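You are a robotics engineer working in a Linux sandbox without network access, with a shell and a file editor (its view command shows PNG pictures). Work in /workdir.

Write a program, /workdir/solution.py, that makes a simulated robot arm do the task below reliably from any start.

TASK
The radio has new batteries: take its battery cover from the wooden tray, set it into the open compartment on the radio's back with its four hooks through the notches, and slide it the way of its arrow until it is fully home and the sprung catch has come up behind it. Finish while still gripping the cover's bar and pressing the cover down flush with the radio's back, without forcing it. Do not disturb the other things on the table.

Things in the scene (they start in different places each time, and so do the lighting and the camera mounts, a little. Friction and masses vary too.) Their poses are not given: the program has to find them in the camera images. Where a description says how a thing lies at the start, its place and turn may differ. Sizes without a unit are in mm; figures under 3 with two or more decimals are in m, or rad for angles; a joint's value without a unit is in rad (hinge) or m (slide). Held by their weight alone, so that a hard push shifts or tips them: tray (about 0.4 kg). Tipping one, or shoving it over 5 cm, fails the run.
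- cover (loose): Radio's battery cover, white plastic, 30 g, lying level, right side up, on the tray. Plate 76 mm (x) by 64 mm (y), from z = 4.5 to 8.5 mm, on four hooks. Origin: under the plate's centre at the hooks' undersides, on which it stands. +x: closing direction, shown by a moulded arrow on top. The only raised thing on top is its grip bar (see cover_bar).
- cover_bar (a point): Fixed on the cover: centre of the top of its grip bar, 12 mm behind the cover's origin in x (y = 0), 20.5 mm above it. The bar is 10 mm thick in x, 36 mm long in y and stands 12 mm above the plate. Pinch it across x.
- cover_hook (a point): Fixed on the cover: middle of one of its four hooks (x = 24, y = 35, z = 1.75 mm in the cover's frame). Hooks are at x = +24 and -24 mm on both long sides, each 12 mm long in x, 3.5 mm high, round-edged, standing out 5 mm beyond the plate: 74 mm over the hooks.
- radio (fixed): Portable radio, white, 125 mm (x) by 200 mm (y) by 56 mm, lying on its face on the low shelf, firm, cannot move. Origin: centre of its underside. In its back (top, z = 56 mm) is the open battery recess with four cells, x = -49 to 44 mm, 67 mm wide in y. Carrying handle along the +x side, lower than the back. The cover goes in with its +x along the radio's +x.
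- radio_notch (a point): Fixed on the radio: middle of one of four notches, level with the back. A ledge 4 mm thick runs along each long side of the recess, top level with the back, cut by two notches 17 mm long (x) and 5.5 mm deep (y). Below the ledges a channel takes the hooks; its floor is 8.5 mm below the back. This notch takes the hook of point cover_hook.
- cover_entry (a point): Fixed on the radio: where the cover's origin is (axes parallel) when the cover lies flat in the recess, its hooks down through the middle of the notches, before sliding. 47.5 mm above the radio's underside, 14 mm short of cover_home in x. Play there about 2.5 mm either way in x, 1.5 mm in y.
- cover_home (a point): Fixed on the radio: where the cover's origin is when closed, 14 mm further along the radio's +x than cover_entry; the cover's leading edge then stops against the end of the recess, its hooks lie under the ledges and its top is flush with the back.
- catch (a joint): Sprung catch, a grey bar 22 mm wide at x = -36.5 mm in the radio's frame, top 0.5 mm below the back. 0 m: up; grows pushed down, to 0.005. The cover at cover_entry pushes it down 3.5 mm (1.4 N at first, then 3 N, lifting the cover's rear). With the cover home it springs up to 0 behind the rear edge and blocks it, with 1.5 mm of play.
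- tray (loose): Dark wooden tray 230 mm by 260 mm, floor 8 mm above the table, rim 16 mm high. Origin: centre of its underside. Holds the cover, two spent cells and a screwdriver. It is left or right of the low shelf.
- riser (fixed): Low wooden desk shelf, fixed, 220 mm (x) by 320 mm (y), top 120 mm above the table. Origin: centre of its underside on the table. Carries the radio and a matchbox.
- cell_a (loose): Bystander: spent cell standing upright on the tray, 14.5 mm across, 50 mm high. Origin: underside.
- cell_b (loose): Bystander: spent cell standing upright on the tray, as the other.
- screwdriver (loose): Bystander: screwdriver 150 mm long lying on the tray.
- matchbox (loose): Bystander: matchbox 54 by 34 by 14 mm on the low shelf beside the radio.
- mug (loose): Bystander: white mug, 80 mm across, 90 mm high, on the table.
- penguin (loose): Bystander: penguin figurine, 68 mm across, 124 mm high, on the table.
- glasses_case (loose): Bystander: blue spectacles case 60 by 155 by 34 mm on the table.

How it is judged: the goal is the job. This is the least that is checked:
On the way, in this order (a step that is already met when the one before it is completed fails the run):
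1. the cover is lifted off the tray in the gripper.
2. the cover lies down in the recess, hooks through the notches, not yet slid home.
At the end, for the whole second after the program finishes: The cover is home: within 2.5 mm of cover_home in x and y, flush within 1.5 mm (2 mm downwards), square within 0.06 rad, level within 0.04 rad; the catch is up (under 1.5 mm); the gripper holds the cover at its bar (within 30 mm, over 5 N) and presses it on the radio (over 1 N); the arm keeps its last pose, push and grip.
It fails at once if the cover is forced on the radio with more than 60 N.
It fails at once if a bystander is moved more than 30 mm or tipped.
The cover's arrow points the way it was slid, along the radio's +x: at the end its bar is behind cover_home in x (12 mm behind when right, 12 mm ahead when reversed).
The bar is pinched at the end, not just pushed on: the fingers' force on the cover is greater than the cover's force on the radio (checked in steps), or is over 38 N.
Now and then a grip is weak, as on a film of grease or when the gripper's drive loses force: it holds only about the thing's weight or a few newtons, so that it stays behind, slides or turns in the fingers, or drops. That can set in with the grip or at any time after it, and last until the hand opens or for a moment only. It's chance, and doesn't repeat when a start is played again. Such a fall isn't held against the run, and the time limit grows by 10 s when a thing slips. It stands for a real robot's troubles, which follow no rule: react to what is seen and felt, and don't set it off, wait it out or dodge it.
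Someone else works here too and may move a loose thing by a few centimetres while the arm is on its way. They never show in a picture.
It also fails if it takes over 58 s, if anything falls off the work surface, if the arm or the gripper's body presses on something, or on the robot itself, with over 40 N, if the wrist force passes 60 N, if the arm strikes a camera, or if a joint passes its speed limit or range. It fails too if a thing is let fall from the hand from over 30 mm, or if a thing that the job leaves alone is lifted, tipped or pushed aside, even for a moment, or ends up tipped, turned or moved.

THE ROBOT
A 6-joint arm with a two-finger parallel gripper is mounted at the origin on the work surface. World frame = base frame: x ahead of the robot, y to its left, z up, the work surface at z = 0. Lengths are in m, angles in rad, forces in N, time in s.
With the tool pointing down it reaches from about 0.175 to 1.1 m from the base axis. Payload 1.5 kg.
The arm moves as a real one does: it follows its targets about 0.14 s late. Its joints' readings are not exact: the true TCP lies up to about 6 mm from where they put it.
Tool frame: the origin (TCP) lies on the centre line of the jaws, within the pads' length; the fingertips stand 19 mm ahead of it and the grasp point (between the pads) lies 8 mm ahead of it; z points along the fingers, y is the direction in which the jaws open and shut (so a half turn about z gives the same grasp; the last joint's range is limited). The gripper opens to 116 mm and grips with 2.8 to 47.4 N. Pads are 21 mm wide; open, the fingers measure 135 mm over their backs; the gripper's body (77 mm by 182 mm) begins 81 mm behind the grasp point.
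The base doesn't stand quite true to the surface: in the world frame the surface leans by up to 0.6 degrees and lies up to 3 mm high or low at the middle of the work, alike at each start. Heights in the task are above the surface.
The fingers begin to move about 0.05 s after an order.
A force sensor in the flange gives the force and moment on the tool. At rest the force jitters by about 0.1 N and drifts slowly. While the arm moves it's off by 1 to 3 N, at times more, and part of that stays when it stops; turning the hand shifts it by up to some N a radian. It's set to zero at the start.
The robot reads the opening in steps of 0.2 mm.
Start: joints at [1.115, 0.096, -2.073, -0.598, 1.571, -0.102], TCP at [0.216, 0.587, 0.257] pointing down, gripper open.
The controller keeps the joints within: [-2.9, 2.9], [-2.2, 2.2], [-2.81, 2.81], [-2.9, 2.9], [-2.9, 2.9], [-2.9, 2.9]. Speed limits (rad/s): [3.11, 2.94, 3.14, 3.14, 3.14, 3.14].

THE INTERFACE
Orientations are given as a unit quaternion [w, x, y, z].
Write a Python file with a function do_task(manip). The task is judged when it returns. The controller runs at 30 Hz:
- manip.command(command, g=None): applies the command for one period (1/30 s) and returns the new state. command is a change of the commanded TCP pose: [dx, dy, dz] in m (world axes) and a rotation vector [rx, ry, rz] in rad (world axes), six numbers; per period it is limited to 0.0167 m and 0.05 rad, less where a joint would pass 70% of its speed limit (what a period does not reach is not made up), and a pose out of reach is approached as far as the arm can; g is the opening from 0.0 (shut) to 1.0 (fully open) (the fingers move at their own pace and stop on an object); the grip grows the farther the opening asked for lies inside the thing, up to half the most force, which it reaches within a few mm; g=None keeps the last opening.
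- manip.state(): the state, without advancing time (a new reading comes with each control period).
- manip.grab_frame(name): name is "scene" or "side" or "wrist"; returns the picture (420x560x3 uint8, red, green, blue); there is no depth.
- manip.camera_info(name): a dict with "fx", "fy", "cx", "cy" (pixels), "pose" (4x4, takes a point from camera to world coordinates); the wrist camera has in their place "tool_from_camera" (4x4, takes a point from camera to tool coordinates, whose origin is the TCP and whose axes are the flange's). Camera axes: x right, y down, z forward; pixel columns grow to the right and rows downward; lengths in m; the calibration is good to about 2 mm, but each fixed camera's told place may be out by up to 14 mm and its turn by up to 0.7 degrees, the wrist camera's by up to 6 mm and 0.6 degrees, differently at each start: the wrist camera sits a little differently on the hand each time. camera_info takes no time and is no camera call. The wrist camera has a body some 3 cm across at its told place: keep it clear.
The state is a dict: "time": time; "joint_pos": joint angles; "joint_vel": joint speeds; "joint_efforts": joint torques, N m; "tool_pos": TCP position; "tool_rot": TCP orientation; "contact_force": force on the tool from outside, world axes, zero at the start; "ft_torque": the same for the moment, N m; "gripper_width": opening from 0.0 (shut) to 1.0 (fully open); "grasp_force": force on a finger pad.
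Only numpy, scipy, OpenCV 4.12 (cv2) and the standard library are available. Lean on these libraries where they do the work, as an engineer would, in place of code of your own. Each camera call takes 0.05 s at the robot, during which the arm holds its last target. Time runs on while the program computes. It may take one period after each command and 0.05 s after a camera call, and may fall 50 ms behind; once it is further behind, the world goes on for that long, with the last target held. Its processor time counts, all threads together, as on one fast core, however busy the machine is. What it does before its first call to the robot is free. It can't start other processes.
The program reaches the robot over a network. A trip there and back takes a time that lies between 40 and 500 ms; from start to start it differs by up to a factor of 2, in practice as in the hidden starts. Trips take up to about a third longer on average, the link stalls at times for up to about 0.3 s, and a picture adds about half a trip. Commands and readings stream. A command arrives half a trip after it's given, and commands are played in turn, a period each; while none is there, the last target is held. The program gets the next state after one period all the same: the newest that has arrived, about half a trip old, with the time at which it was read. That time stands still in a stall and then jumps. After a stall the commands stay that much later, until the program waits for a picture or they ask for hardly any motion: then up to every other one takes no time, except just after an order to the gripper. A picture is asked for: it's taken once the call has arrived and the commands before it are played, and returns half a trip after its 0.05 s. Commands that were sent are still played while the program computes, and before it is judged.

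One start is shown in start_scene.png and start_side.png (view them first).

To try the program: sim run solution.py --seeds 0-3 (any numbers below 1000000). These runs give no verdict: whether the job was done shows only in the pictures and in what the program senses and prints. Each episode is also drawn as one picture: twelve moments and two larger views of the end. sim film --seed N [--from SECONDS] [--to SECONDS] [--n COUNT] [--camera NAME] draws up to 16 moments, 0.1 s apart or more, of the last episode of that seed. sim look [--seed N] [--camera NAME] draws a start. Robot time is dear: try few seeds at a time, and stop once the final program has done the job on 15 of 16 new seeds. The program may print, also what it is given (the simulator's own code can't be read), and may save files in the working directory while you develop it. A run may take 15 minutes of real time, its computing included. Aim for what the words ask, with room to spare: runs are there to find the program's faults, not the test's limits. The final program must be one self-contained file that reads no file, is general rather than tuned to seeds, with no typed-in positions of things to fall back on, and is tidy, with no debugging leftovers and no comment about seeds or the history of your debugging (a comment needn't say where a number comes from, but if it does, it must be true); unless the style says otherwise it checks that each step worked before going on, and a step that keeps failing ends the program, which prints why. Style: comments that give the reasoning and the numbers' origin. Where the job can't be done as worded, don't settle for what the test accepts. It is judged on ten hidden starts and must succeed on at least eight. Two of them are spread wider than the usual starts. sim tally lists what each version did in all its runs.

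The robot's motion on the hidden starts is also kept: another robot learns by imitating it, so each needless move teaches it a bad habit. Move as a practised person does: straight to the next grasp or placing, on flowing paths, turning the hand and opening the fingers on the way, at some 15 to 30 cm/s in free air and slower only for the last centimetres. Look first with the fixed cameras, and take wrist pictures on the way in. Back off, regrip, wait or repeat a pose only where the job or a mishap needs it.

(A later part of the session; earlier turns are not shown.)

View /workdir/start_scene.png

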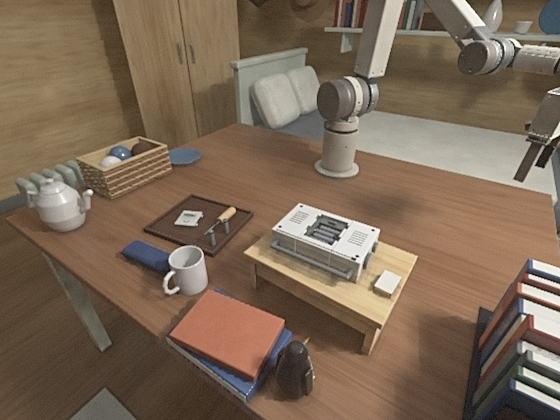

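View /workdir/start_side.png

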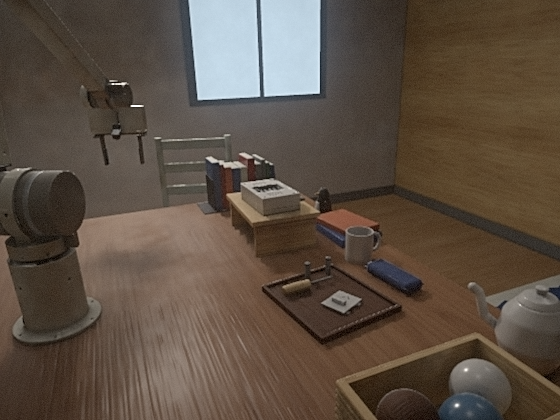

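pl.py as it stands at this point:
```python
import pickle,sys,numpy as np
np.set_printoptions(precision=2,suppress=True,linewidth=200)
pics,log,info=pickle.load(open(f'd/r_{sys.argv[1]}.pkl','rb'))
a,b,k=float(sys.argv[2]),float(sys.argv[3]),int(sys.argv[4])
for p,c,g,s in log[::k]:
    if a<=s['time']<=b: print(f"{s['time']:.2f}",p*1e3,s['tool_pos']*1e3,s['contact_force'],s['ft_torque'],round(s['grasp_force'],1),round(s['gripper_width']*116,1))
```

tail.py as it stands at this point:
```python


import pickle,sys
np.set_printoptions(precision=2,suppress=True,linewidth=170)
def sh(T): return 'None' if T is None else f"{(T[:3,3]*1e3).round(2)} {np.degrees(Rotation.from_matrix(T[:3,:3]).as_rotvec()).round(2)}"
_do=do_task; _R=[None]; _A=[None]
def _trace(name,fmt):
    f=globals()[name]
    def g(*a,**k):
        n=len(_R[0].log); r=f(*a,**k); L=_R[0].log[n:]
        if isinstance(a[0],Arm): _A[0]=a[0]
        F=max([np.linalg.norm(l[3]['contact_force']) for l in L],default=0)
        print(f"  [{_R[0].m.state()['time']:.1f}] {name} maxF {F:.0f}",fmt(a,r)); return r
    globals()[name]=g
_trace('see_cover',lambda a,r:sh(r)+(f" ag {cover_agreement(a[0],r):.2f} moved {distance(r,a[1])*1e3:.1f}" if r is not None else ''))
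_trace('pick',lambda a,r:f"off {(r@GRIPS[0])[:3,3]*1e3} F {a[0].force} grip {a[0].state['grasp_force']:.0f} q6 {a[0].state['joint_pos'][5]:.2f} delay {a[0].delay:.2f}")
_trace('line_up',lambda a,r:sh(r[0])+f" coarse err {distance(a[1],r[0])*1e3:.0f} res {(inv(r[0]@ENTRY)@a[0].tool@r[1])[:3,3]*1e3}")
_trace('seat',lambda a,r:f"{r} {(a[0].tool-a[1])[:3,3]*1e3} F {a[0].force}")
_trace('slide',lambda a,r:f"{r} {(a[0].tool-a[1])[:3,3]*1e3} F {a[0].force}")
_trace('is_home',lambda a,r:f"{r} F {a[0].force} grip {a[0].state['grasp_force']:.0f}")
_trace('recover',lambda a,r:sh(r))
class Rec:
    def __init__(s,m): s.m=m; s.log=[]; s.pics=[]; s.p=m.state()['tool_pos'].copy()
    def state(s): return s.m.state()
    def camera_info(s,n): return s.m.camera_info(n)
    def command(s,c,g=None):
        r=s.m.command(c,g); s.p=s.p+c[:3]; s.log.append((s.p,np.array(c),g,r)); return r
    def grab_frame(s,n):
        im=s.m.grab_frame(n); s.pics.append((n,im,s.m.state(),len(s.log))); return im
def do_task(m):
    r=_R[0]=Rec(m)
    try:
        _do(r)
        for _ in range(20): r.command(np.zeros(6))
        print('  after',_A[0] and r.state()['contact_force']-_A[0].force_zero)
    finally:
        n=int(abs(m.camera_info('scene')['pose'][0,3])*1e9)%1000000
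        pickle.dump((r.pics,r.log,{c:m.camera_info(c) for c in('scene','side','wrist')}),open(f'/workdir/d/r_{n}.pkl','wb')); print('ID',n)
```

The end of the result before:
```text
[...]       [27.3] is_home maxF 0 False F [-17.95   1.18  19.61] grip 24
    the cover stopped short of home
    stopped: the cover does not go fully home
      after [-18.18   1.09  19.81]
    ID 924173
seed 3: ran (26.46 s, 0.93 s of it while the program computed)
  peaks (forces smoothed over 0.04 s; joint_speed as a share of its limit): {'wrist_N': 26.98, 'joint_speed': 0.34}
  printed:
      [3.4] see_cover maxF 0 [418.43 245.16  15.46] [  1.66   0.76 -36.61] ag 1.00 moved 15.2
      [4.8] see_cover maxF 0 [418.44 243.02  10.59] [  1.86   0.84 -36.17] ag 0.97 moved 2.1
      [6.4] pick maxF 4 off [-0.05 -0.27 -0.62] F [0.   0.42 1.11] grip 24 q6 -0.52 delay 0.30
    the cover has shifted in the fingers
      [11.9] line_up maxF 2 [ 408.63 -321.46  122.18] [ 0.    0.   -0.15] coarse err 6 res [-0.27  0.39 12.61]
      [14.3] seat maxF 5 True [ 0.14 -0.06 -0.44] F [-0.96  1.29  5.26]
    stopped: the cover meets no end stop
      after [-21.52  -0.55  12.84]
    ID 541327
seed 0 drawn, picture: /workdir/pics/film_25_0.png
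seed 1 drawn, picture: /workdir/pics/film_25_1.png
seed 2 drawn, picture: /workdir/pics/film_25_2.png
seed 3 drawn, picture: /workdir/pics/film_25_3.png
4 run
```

```bash
cd /workdir; python3 pl.py 613174 10.5 22 4; echo; python3 pl.py 42091 6.2 9 3;echo;  python3 pl.py 541327 14 27 8
cat > mont.py <<'E'
import pickle,cv2,numpy as np,sys
ims=[]
for a in sys.argv[1:]:
    n,idx=a.split(':'); pics=pickle.load(open(f'd/r_{n}.pkl','rb'))[0]
    for i in (range(3,len(pics)) if idx=='' else map(int,idx.split(','))):
        im=pics[i][1][:,:,::-1].copy(); cv2.putText(im,f"{n}:{i} t={pics[i][2]['time']:.1f}",(5,20),0,.6,(0,255,255),2); ims.append(im)
while len(ims)%3: ims.append(ims[0]*0)
cv2.imwrite('m.png',np.vstack([np.hstack(ims[i:i+3]) for i in range(0,len(ims),3)]))
E
python3 mont.py 42091:4,5,6,7,8,9 924173:4,5,-1
```

View /workdir/m.png

```text
10.50 [ 544.82 -315.51  210.43] [ 544.84 -314.99  211.1 ] [ 1.42  1.62 -0.11] [ 0.   -0.   -0.02] 24.0 9.7
10.85 [ 544.8  -315.65  209.63] [ 545.34 -315.34  211.54] [ 1.23  1.72 -0.16] [ 0.    0.   -0.02] 24.0 9.7
10.98 [ 544.7  -316.17  207.52] [ 545.33 -315.34  211.53] [1.52 1.46 0.15] [-0.01 -0.01 -0.02] 24.0 9.7
11.12 [ 544.67 -316.33  206.96] [ 545.22 -315.24  210.77] [1.47 1.64 0.04] [ 0.    0.   -0.03] 24.0 9.7
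11.25 [ 544.68 -316.4   206.02] [ 544.7  -315.75  208.63] [ 1.34  1.47 -0.03] [-0.    0.01 -0.02] 24.0 9.7
11.38 [ 544.74 -316.43  205.08] [ 544.67 -316.13  207.59] [1.58 1.4  0.05] [ 0.01  0.   -0.02] 24.0 9.7
11.52 [ 544.79 -316.43  204.14] [ 544.76 -316.24  206.74] [1.51 1.2  0.11] [ 0.   -0.   -0.02] 24.0 9.7
11.65 [ 544.82 -316.42  203.21] [ 544.79 -316.26  205.75] [ 1.41  1.3  -0.14] [-0.   -0.   -0.01] 24.0 9.7
11.78 [ 544.86 -316.41  202.27] [ 544.89 -316.18  204.78] [ 1.41  1.3  -0.43] [ 0.01  0.   -0.02] 24.0 9.7
11.92 [ 544.88 -316.41  201.33] [ 544.94 -316.17  203.84] [ 1.01  1.46 -0.11] [-0.    0.01 -0.04] 24.0 9.7
12.05 [ 544.9  -316.42  200.39] [ 544.97 -316.17  202.9 ] [ 1.28  1.16 -0.03] [ 0.   -0.   -0.01] 24.0 9.7
12.18 [ 544.92 -316.42  199.46] [ 544.98 -316.18  202.02] [ 1.04  1.28 -0.06] [-0.01  0.01 -0.02] 24.0 9.7
12.32 [ 544.94 -316.41  198.52] [ 545.   -316.2   201.03] [1.15 1.43 0.36] [ 0.02  0.02 -0.03] 24.0 9.7
12.45 [ 544.94 -316.4   197.58] [ 545.22 -316.33  200.4 ] [0.99 1.59 1.94] [ 0.07  0.08 -0.04] 24.3 9.7
12.58 [ 544.93 -316.38  196.64] [ 545.22 -316.35  199.46] [1.05 1.99 1.93] [ 0.06  0.09 -0.02] 24.4 9.7
12.72 [ 544.91 -316.36  195.82] [ 545.22 -316.35  198.51] [0.71 1.73 2.85] [ 0.05  0.08 -0.02] 24.6 9.7
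12.84 [ 544.9  -316.33  195.34] [ 545.22 -316.34  197.65] [1.21 1.97 2.82] [ 0.04  0.08 -0.02] 24.7 9.7
12.98 [ 545.02 -316.17  195.95] [ 545.51 -316.54  197.4 ] [-0.21  3.16  7.09] [ 0.3   0.43 -0.05] 26.0 9.7
13.12 [ 545.79 -315.89  196.64] [ 545.65 -316.65  197.38] [0.12 2.97 7.31] [ 0.26  0.38 -0.04] 26.0 9.7
13.25 [ 546.7  -315.59  196.65] [ 545.65 -316.65  197.38] [-0.1   2.94  7.31] [ 0.24  0.36 -0.05] 26.0 9.7
13.38 [ 547.61 -315.28  196.65] [ 545.65 -316.64  197.38] [-0.13  3.16  7.33] [ 0.24  0.37 -0.06] 26.0 9.7
13.51 [ 548.52 -314.98  196.66] [ 545.66 -316.65  197.38] [-0.42  3.2   7.79] [ 0.27  0.4  -0.05] 26.0 9.7
13.64 [ 549.43 -314.66  196.74] [ 545.74 -316.71  197.26] [-2.65  4.98 17.33] [ 0.67  0.95 -0.02] 27.8 9.7
13.78 [ 550.34 -314.33  196.91] [ 545.92 -316.81  197.24] [-2.89  5.29 18.54] [ 0.73  0.98 -0.04] 28.1 9.7
13.92 [ 551.25 -313.99  197.06] [ 546.54 -316.95  197.26] [-3.61  1.95 16.74] [-0.04  1.11 -0.03] 27.7 9.7
14.05 [ 552.15 -313.68  197.2 ] [ 547.33 -316.86  197.27] [-3.38  0.93 15.47] [-0.21  1.11 -0.  ] 27.4 9.7
14.18 [ 553.07 -313.39  197.31] [ 548.18 -316.66  197.28] [-2.49  0.08 14.58] [-0.33  1.02 -0.  ] 27.2 9.7
14.32 [ 553.98 -313.14  197.41] [ 549.08 -316.37  197.28] [-2.72 -0.   13.09] [-0.37  0.91 -0.  ] 27.0 9.7
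14.45 [ 554.9  -312.91  197.49] [ 549.99 -316.09  197.29] [-2.9   0.23 12.4 ] [-0.36  0.86  0.  ] 26.8 9.7
14.58 [ 555.82 -312.72  197.56] [ 550.92 -315.81  197.31] [-2.73  0.49 11.77] [-0.3   0.88  0.  ] 26.7 9.7
14.72 [ 556.75 -312.55  197.63] [ 551.84 -315.54  197.3 ] [-2.5   0.4  11.64] [-0.27  0.87 -0.01] 26.5 9.7
14.85 [ 557.43 -312.43  197.69] [ 552.79 -315.33  197.31] [-2.4   0.82 11.45] [-0.22  0.86 -0.  ] 26.4 9.7
14.98 [ 557.82 -312.36  197.75] [ 553.7  -315.13  197.32] [-2.02  0.87 10.74] [-0.21  0.82 -0.01] 26.3 9.7
15.12 [ 558.06 -312.33  197.8 ] [ 554.38 -314.98  197.32] [-1.61  0.67  9.83] [-0.2   0.64  0.  ] 26.1 9.7
15.25 [ 558.29 -312.31  197.84] [ 554.81 -314.88  197.34] [-0.94  0.82  9.05] [-0.2   0.56  0.01] 26.1 9.7
15.38 [ 558.53 -312.3   197.86] [ 555.09 -314.8   197.34] [-0.23  0.41  8.6 ] [-0.19  0.41 -0.01] 26.0 9.7
15.52 [ 558.76 -312.3   197.89] [ 555.37 -314.74  197.34] [0.3  0.88 8.3 ] [-0.15  0.33 -0.  ] 26.0 9.7
15.65 [ 559.   -312.31  197.9 ] [ 555.63 -314.69  197.35] [0.06 0.8  7.96] [-0.14  0.32 -0.02] 26.0 9.7
15.78 [ 559.24 -312.31  197.92] [ 555.9  -314.65  197.34] [-0.26  1.15  7.73] [-0.06  0.33 -0.01] 25.9 9.7
15.92 [ 559.47 -312.32  197.93] [ 556.18 -314.62  197.36] [0.78 1.53 7.65] [-0.06  0.16 -0.01] 25.8 9.7
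16.05 [ 559.71 -312.33  197.94] [ 556.43 -314.58  197.35] [1.15 0.9  7.87] [-0.13  0.05 -0.01] 25.9 9.7
16.18 [ 559.95 -312.35  197.95] [ 556.64 -314.57  197.35] [0.8  1.39 7.75] [-0.07  0.12 -0.01] 25.9 9.7
16.32 [ 560.18 -312.36  197.96] [ 556.82 -314.57  197.34] [0.04 1.63 8.45] [-0.03  0.28 -0.02] 26.0 9.7
16.44 [ 560.42 -312.37  197.98] [ 556.96 -314.58  197.33] [-0.72  1.61  8.9 ] [ 0.02  0.46 -0.02] 26.1 9.7
16.58 [ 560.66 -312.37  198.01] [ 557.16 -314.59  197.32] [-0.48  1.43  8.63] [-0.01  0.41 -0.04] 26.0 9.7
16.72 [ 560.89 -312.37  198.04] [ 557.4  -314.59  197.32] [-0.28  1.63  8.46] [-0.02  0.35 -0.02] 26.0 9.7
16.84 [ 561.13 -312.36  198.06] [ 557.62 -314.59  197.32] [-0.11  1.25  8.08] [-0.04  0.33 -0.01] 25.9 9.7
16.98 [ 561.36 -312.36  198.08] [ 557.8  -314.6   197.31] [-1.37  1.4   9.21] [-0.01  0.56 -0.01] 26.0 9.7
17.12 [ 561.6  -312.35  198.11] [ 557.91 -314.6   197.29] [-2.11  1.55  9.66] [-0.    0.75 -0.04] 26.1 9.7
17.25 [ 561.83 -312.33  198.15] [ 558.07 -314.63  197.3 ] [-2.28  1.53  9.5 ] [-0.04  0.77 -0.02] 26.1 9.7
17.38 [ 562.06 -312.32  198.19] [ 558.28 -314.63  197.3 ] [-2.12  1.65  9.14] [-0.08  0.72 -0.02] 26.0 9.7
17.52 [ 562.3  -312.3   198.22] [ 558.48 -314.63  197.3 ] [-2.04  1.15  9.17] [-0.09  0.76 -0.02] 26.0 9.7
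17.65 [ 562.53 -312.28  198.25] [ 558.69 -314.61  197.3 ] [-2.1   0.94  8.79] [-0.13  0.71 -0.01] 25.9 9.7
17.78 [ 562.77 -312.26  198.28] [ 558.91 -314.6   197.29] [-1.71  1.3   8.74] [-0.15  0.69 -0.01] 25.9 9.7
17.92 [ 563.   -312.24  198.3 ] [ 559.13 -314.59  197.31] [-1.51  1.25  8.68] [-0.15  0.68 -0.02] 25.9 9.7
18.05 [ 563.23 -312.22  198.33] [ 559.34 -314.56  197.31] [-1.95  1.18  8.76] [-0.15  0.71 -0.02] 25.9 9.7
18.18 [ 563.47 -312.2   198.35] [ 559.53 -314.53  197.29] [-3.09  1.18  9.73] [-0.13  0.92 -0.01] 25.9 9.7
18.32 [ 563.7  -312.18  198.39] [ 559.57 -314.54  197.27] [-4.75  1.28 10.49] [-0.1   1.26  0.01] 26.0 9.7
18.45 [ 563.93 -312.15  198.46] [ 559.59 -314.57  197.29] [-6.95  1.78 12.17] [-0.03  1.68  0.02] 26.2 9.7
18.58 [ 564.16 -312.11  198.54] [ 559.62 -314.56  197.27] [-8.32  1.71 13.46] [-0.    2.03  0.05] 26.4 9.7
18.72 [ 564.39 -312.07  198.63] [ 559.63 -314.56  197.26] [-9.42  2.31 14.11] [0.09 2.25 0.04] 26.5 9.7
18.85 [ 564.63 -312.02  198.73] [ 559.65 -314.56  197.25] [-10.47   2.52  14.96] [0.14 2.49 0.07] 26.8 9.7
18.98 [ 564.86 -311.97  198.85] [ 559.67 -314.57  197.26] [-11.56   2.09  14.81] [0.11 2.66 0.09] 26.9 9.7
19.12 [ 565.09 -311.91  198.96] [ 559.68 -314.58  197.26] [-12.97   2.38  15.52] [0.17 2.89 0.08] 27.2 9.7
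19.25 [ 565.32 -311.86  199.09] [ 559.7  -314.57  197.25] [-13.74   2.08  16.54] [0.19 3.07 0.09] 27.7 9.7
19.38 [ 565.54 -311.8   199.22] [ 559.71 -314.56  197.25] [-14.74   2.11  16.46] [0.17 3.25 0.09] 27.9 9.7
19.52 [ 565.77 -311.75  199.35] [ 559.73 -314.55  197.26] [-15.6    2.01  16.77] [0.16 3.43 0.1 ] 28.2 9.7
19.65 [ 566.   -311.7   199.49] [ 559.74 -314.55  197.26] [-16.28   2.09  16.86] [0.14 3.6  0.11] 28.4 9.7
19.78 [ 566.23 -311.65  199.63] [ 559.75 -314.55  197.27] [-17.42   1.85  17.26] [0.16 3.76 0.11] 28.7 9.7
19.92 [ 566.47 -311.6   199.78] [ 559.77 -314.55  197.28] [-18.14   1.85  17.42] [0.12 3.92 0.11] 28.8 9.7
20.05 [ 566.7  -311.55  199.93] [ 559.79 -314.55  197.26] [-18.5    1.58  16.76] [0.04 3.97 0.12] 28.7 9.7
20.18 [ 566.93 -311.5   200.07] [ 559.8  -314.55  197.27] [-19.65   1.74  17.39] [0.07 4.19 0.12] 29.0 9.7
20.32 [ 567.16 -311.46  200.22] [ 559.81 -314.54  197.26] [-20.33   1.54  17.38] [0.04 4.35 0.13] 29.2 9.7
20.44 [ 567.39 -311.42  200.36] [ 559.82 -314.54  197.27] [-20.86   1.48  17.6 ] [0.03 4.48 0.13] 29.3 9.7
20.58 [ 567.62 -311.37  200.51] [ 559.84 -314.55  197.28] [-22.08   1.25  17.75] [0.01 4.63 0.13] 29.6 9.7
20.72 [ 567.85 -311.34  200.66] [ 559.86 -314.53  197.29] [-22.57   1.08  17.73] [0.01 4.8  0.14] 29.8 9.7
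20.85 [ 568.08 -311.3   200.82] [ 559.86 -314.53  197.28] [-23.46   1.02  17.97] [-0.02  4.94  0.15] 30.0 9.7
20.98 [ 568.32 -311.27  200.97] [ 559.87 -314.54  197.29] [-24.23   1.04  18.26] [-0.03  5.1   0.15] 30.3 9.7
21.11 [ 568.55 -311.23  201.13] [ 559.88 -314.54  197.29] [-24.92   0.73  18.18] [-0.04  5.22  0.15] 30.6 9.7
21.25 [ 568.78 -311.2   201.29] [ 559.9  -314.52  197.3 ] [-25.31   0.8   18.26] [-0.04  5.38  0.15] 30.9 9.7
21.38 [ 569.01 -311.17  201.45] [ 559.91 -314.53  197.3 ] [-26.28   0.6   18.37] [-0.07  5.54  0.16] 31.3 9.7
21.52 [ 569.24 -311.14  201.61] [ 559.93 -314.53  197.31] [-27.21   0.69  18.56] [-0.09  5.67  0.16] 31.6 9.7
21.64 [ 569.48 -311.11  201.78] [ 559.94 -314.52  197.31] [-27.54   0.82  18.74] [-0.1   5.81  0.15] 31.9 9.7
21.78 [ 569.71 -311.08  201.94] [ 559.96 -314.53  197.32] [-28.47   0.58  18.44] [-0.12  5.94  0.17] 32.3 9.7
21.92 [ 569.94 -311.05  202.1 ] [ 559.97 -314.5   197.3 ] [-29.11   0.49  18.7 ] [-0.15  6.08  0.17] 32.7 9.7

6.26 [ 439.87 -161.41   67.72] [ 440.68 -161.45   69.47] [ 0.1  -0.23 -0.  ] [-0.03  0.01 -0.  ] 0.0 32.0
6.36 [ 439.85 -161.53   65.63] [ 440.54 -161.2    69.35] [ 0.38 -0.03 -0.13] [-0.01 -0.    0.  ] 0.0 32.0
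6.46 [ 439.79 -161.77   61.05] [ 440.6  -161.19   69.41] [ 0.26 -0.08 -0.  ] [ 0.01 -0.01  0.  ] 0.0 32.0
6.56 [ 439.66 -162.     55.25] [ 440.91 -161.36   68.5 ] [-0.17 -0.52  0.16] [-0.02 -0.01 -0.  ] 0.0 32.0
6.66 [ 439.45 -162.13   49.35] [ 440.81 -161.32   64.72] [0.7  0.28 0.57] [0.01 0.01 0.  ] 0.0 32.0
6.76 [ 439.17 -162.16   43.55] [ 440.29 -161.04   58.75] [-0.13 -0.04  0.59] [-0.01  0.01 -0.01] 0.0 32.0
6.86 [ 438.88 -162.09   38.97] [ 439.62 -160.68   52.21] [ 0.1  -0.01  0.56] [-0.01 -0.01  0.01] 0.0 32.0
6.96 [ 438.73 -162.03   36.89] [ 439.07 -160.38   46.06] [-0.26 -0.1   0.39] [-0.02  0.01 -0.  ] 0.0 32.0
7.06 [ 438.71 -162.02   36.57] [ 438.52 -160.09   40.85] [-0.04 -0.    0.25] [-0.    0.01  0.  ] 0.0 32.0
7.16 [ 438.71 -162.02   36.57] [ 438.08 -160.05   37.66] [0.2  0.55 0.66] [-0.    0.   -0.01] 0.0 32.0
7.26 [ 438.71 -162.02   36.57] [ 438.67 -160.4    37.36] [0.51 0.05 2.93] [-0.09 -0.19 -0.01] 1.5 29.9
7.36 [ 438.71 -162.02   36.57] [ 438.63 -160.5    37.34] [ 0.94 -0.17  2.34] [-0.07 -0.17  0.01] 1.1 18.8
7.46 [ 438.71 -162.02   36.57] [ 438.61 -160.51   37.34] [0.39 0.16 2.72] [-0.04 -0.11  0.02] 23.8 9.7
7.78 [ 438.71 -162.02   37.07] [ 438.6  -160.52   37.33] [0.64 0.67 2.64] [ 0.08 -0.12  0.02] 23.8 9.7
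7.88 [ 438.71 -162.02   40.39] [ 438.45 -160.88   37.33] [-0.27  0.81  2.77] [ 0.06  0.11 -0.01] 1.5 12.0
7.97 [ 438.71 -162.02   47.64] [ 438.34 -161.18   37.33] [-0.74  0.4   3.51] [0.05 0.13 0.  ] 1.8 22.9
8.07 [ 438.71 -162.02   55.71] [ 437.79 -161.05   37.59] [ 0.52  0.65 -0.52] [ 0.   -0.02  0.  ] 0.0 30.8
8.17 [ 438.71 -162.02   60.4 ] [ 437.28 -160.9    41.6 ] [-0.58  0.06 -0.55] [-0.01  0.01 -0.01] 0.0 31.8
8.28 [ 438.71 -162.02   61.54] [ 438.79 -161.74   51.79] [ 0.3   0.21 -0.16] [-0. -0. -0.] 0.0 32.0
8.38 [ 438.71 -162.02   61.57] [ 440.08 -162.41   59.88] [-0.02 -0.43 -0.15] [-0.02  0.01 -0.01] 0.0 32.0
8.47 [ 438.71 -162.02   61.57] [ 440.34 -162.56   63.05] [-0.18  0.    0.2 ] [-0.01 -0.01 -0.  ] 0.0 32.0
8.90 [ 438.74 -162.04   61.58] [ 439.62 -162.17   62.89] [-0.04  0.07 -0.31] [-0.01 -0.01  0.01] 0.0 32.0
9.00 [ 439.84 -162.71   61.79] [ 439.6  -162.16   62.87] [ 0.08  0.07 -0.24] [-0.02 -0.01 -0.01] 0.0 32.0

14.03 [ 388.45 -322.08  196.6 ] [ 388.95 -321.82  198.71] [-0.66  0.39  2.08] [0.02 0.04 0.01] 16.7 9.9
14.30 [ 388.41 -322.06  196.14] [ 388.92 -321.8   197.71] [-0.59  0.65  3.51] [0.07 0.09 0.01] 17.0 9.9
14.57 [ 389.31 -321.98  196.88] [ 388.88 -322.23  197.64] [-0.08  1.78  5.46] [ 0.27 -0.02 -0.  ] 16.7 9.9
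14.83 [ 391.11 -321.85  196.86] [ 388.88 -322.24  197.64] [-0.47  1.38  5.52] [ 0.21 -0.05  0.02] 16.7 9.9
15.10 [ 392.92 -321.67  197.06] [ 389.18 -322.74  197.45] [-5.41  1.54 20.06] [0.31 1.06 0.02] 17.7 9.9
15.37 [ 394.72 -321.35  197.44] [ 389.77 -323.56  197.46] [-4.95  1.62 19.16] [0.29 1.05 0.02] 16.4 9.9
15.63 [ 396.53 -320.91  197.75] [ 390.94 -323.77  197.5 ] [-4.28 -0.57 15.54] [-0.18  0.9   0.03] 16.2 9.9
15.90 [ 398.33 -320.56  197.97] [ 392.63 -323.29  197.52] [-4.3  -1.25 13.27] [-0.31  0.81  0.01] 16.6 9.9
16.17 [ 400.14 -320.32  198.14] [ 394.37 -322.83  197.52] [-3.75 -0.99 12.36] [-0.25  0.76  0.01] 16.6 9.9
16.43 [ 401.61 -320.16  198.31] [ 396.11 -322.49  197.52] [-4.16 -0.55 11.96] [-0.2   0.74  0.01] 16.6 9.9
16.70 [ 402.17 -320.06  198.45] [ 397.51 -322.26  197.55] [-3.5  -0.88 10.82] [-0.22  0.65  0.02] 16.6 9.9
16.96 [ 402.62 -320.    198.55] [ 398.06 -322.1   197.55] [-2.96 -0.95  9.66] [-0.23  0.53  0.02] 16.6 9.9
17.23 [ 403.07 -319.97  198.62] [ 398.51 -321.97  197.56] [-2.18 -0.63  8.78] [-0.2   0.39  0.01] 16.6 9.9
17.50 [ 403.53 -319.97  198.69] [ 399.   -321.85  197.55] [-1.83 -0.4   8.19] [-0.15  0.29  0.02] 16.6 9.9
17.77 [ 403.98 -319.97  198.73] [ 399.48 -321.79  197.57] [-1.01 -0.01  7.9 ] [-0.11  0.19  0.  ] 16.7 9.9
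18.03 [ 404.43 -319.99  198.77] [ 399.96 -321.73  197.58] [-0.71 -0.17  7.58] [-0.09  0.08  0.01] 16.7 9.9
18.30 [ 404.88 -320.01  198.8 ] [ 400.44 -321.68  197.56] [0.31 0.12 6.66] [-0.09 -0.08 -0.  ] 16.7 9.9
18.57 [ 405.33 -320.03  198.83] [ 400.83 -321.69  197.57] [-0.96  0.26  8.03] [0.01 0.21 0.  ] 16.7 9.9
18.83 [ 405.78 -320.05  198.87] [ 401.23 -321.72  197.55] [-0.48 -0.01  7.19] [-0.04  0.16 -0.01] 16.7 9.9
19.10 [ 406.23 -320.06  198.9 ] [ 401.62 -321.73  197.54] [-1.91  0.26  7.94] [0.01 0.39 0.  ] 16.7 9.9
19.37 [ 406.68 -320.06  198.95] [ 401.95 -321.78  197.53] [-2.96  0.34  8.23] [ 0.01  0.56 -0.01] 16.7 9.9
19.63 [ 407.13 -320.07  199.  ] [ 402.37 -321.79  197.55] [-2.67 -0.1   7.72] [-0.06  0.51  0.01] 16.7 9.9
19.90 [ 407.58 -320.08  199.04] [ 402.8  -321.79  197.54] [-2.96  0.05  7.75] [-0.06  0.49 -0.  ] 16.7 9.9
20.16 [ 408.04 -320.08  199.09] [ 403.1  -321.79  197.53] [-4.68 -0.06  8.93] [-0.08  0.9   0.03] 16.8 9.9
20.43 [ 408.49 -320.07  199.19] [ 403.2  -321.86  197.5 ] [-7.41  0.88 11.26] [0.12 1.42 0.07] 16.8 9.9
20.70 [ 408.94 -320.02  199.33] [ 403.32 -321.96  197.5 ] [-9.17  0.75 12.05] [0.11 1.77 0.11] 16.7 9.9
20.96 [ 409.39 -319.97  199.49] [ 403.39 -322.03  197.51] [-11.14   0.87  12.87] [0.12 2.15 0.12] 16.8 9.9
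21.23 [ 409.84 -319.9   199.66] [ 403.48 -322.09  197.5 ] [-12.22   0.29  12.63] [-0.01  2.43  0.12] 16.7 9.9
21.50 [ 410.29 -319.83  199.85] [ 403.54 -322.14  197.5 ] [-14.2   -0.08  13.35] [-0.06  2.78  0.14] 16.7 9.9
21.77 [ 410.74 -319.76  200.05] [ 403.59 -322.15  197.5 ] [-15.95  -0.15  14.19] [-0.07  3.13  0.14] 16.6 9.9
22.02 [ 411.19 -319.69  200.27] [ 403.63 -322.15  197.51] [-17.91   0.07  14.66] [-0.06  3.52  0.11] 16.8 10.1
22.30 [ 411.65 -319.62  200.51] [ 403.7  -322.14  197.52] [-19.25  -0.4   14.76] [-0.11  3.82  0.11] 16.7 10.1
22.57 [ 412.1  -319.57  200.73] [ 403.86 -322.08  197.53] [-19.91  -0.75  14.53] [-0.22  3.96  0.13] 16.6 10.4
22.83 [ 412.55 -319.55  200.96] [ 404.08 -321.98  197.55] [-20.01  -0.82  13.92] [-0.21  4.02  0.13] 16.6 10.8
23.10 [ 413.   -319.55  201.16] [ 404.33 -321.87  197.56] [-20.74  -0.79  13.87] [-0.24  4.14  0.12] 16.7 11.3
23.36 [ 413.45 -319.57  201.36] [ 404.6  -321.78  197.58] [-20.48  -0.83  13.4 ] [-0.21  4.18  0.13] 16.6 11.8
23.63 [ 413.9  -319.6   201.55] [ 404.91 -321.69  197.59] [-21.01  -0.92  13.14] [-0.23  4.25  0.14] 16.7 12.3
23.90 [ 414.35 -319.66  201.73] [ 405.22 -321.63  197.59] [-21.08  -0.72  12.94] [-0.23  4.3   0.15] 16.7 13.0
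24.17 [ 414.8  -319.72  201.91] [ 405.55 -321.59  197.62] [-21.36  -1.02  12.3 ] [-0.21  4.33  0.14] 16.6 13.7
24.43 [ 415.14 -319.77  202.03] [ 405.84 -321.56  197.61] [-22.04  -0.35  12.44] [-0.14  4.36  0.14] 16.8 14.2
24.70 [ 415.14 -319.77  202.03] [ 406.1  -321.55  197.64] [-21.62  -0.41  12.12] [-0.17  4.38  0.15] 16.7 14.7
24.96 [ 415.14 -319.77  202.03] [ 406.11 -321.54  197.64] [-21.86  -0.62  12.13] [-0.17  4.38  0.15] 16.7 14.7
```

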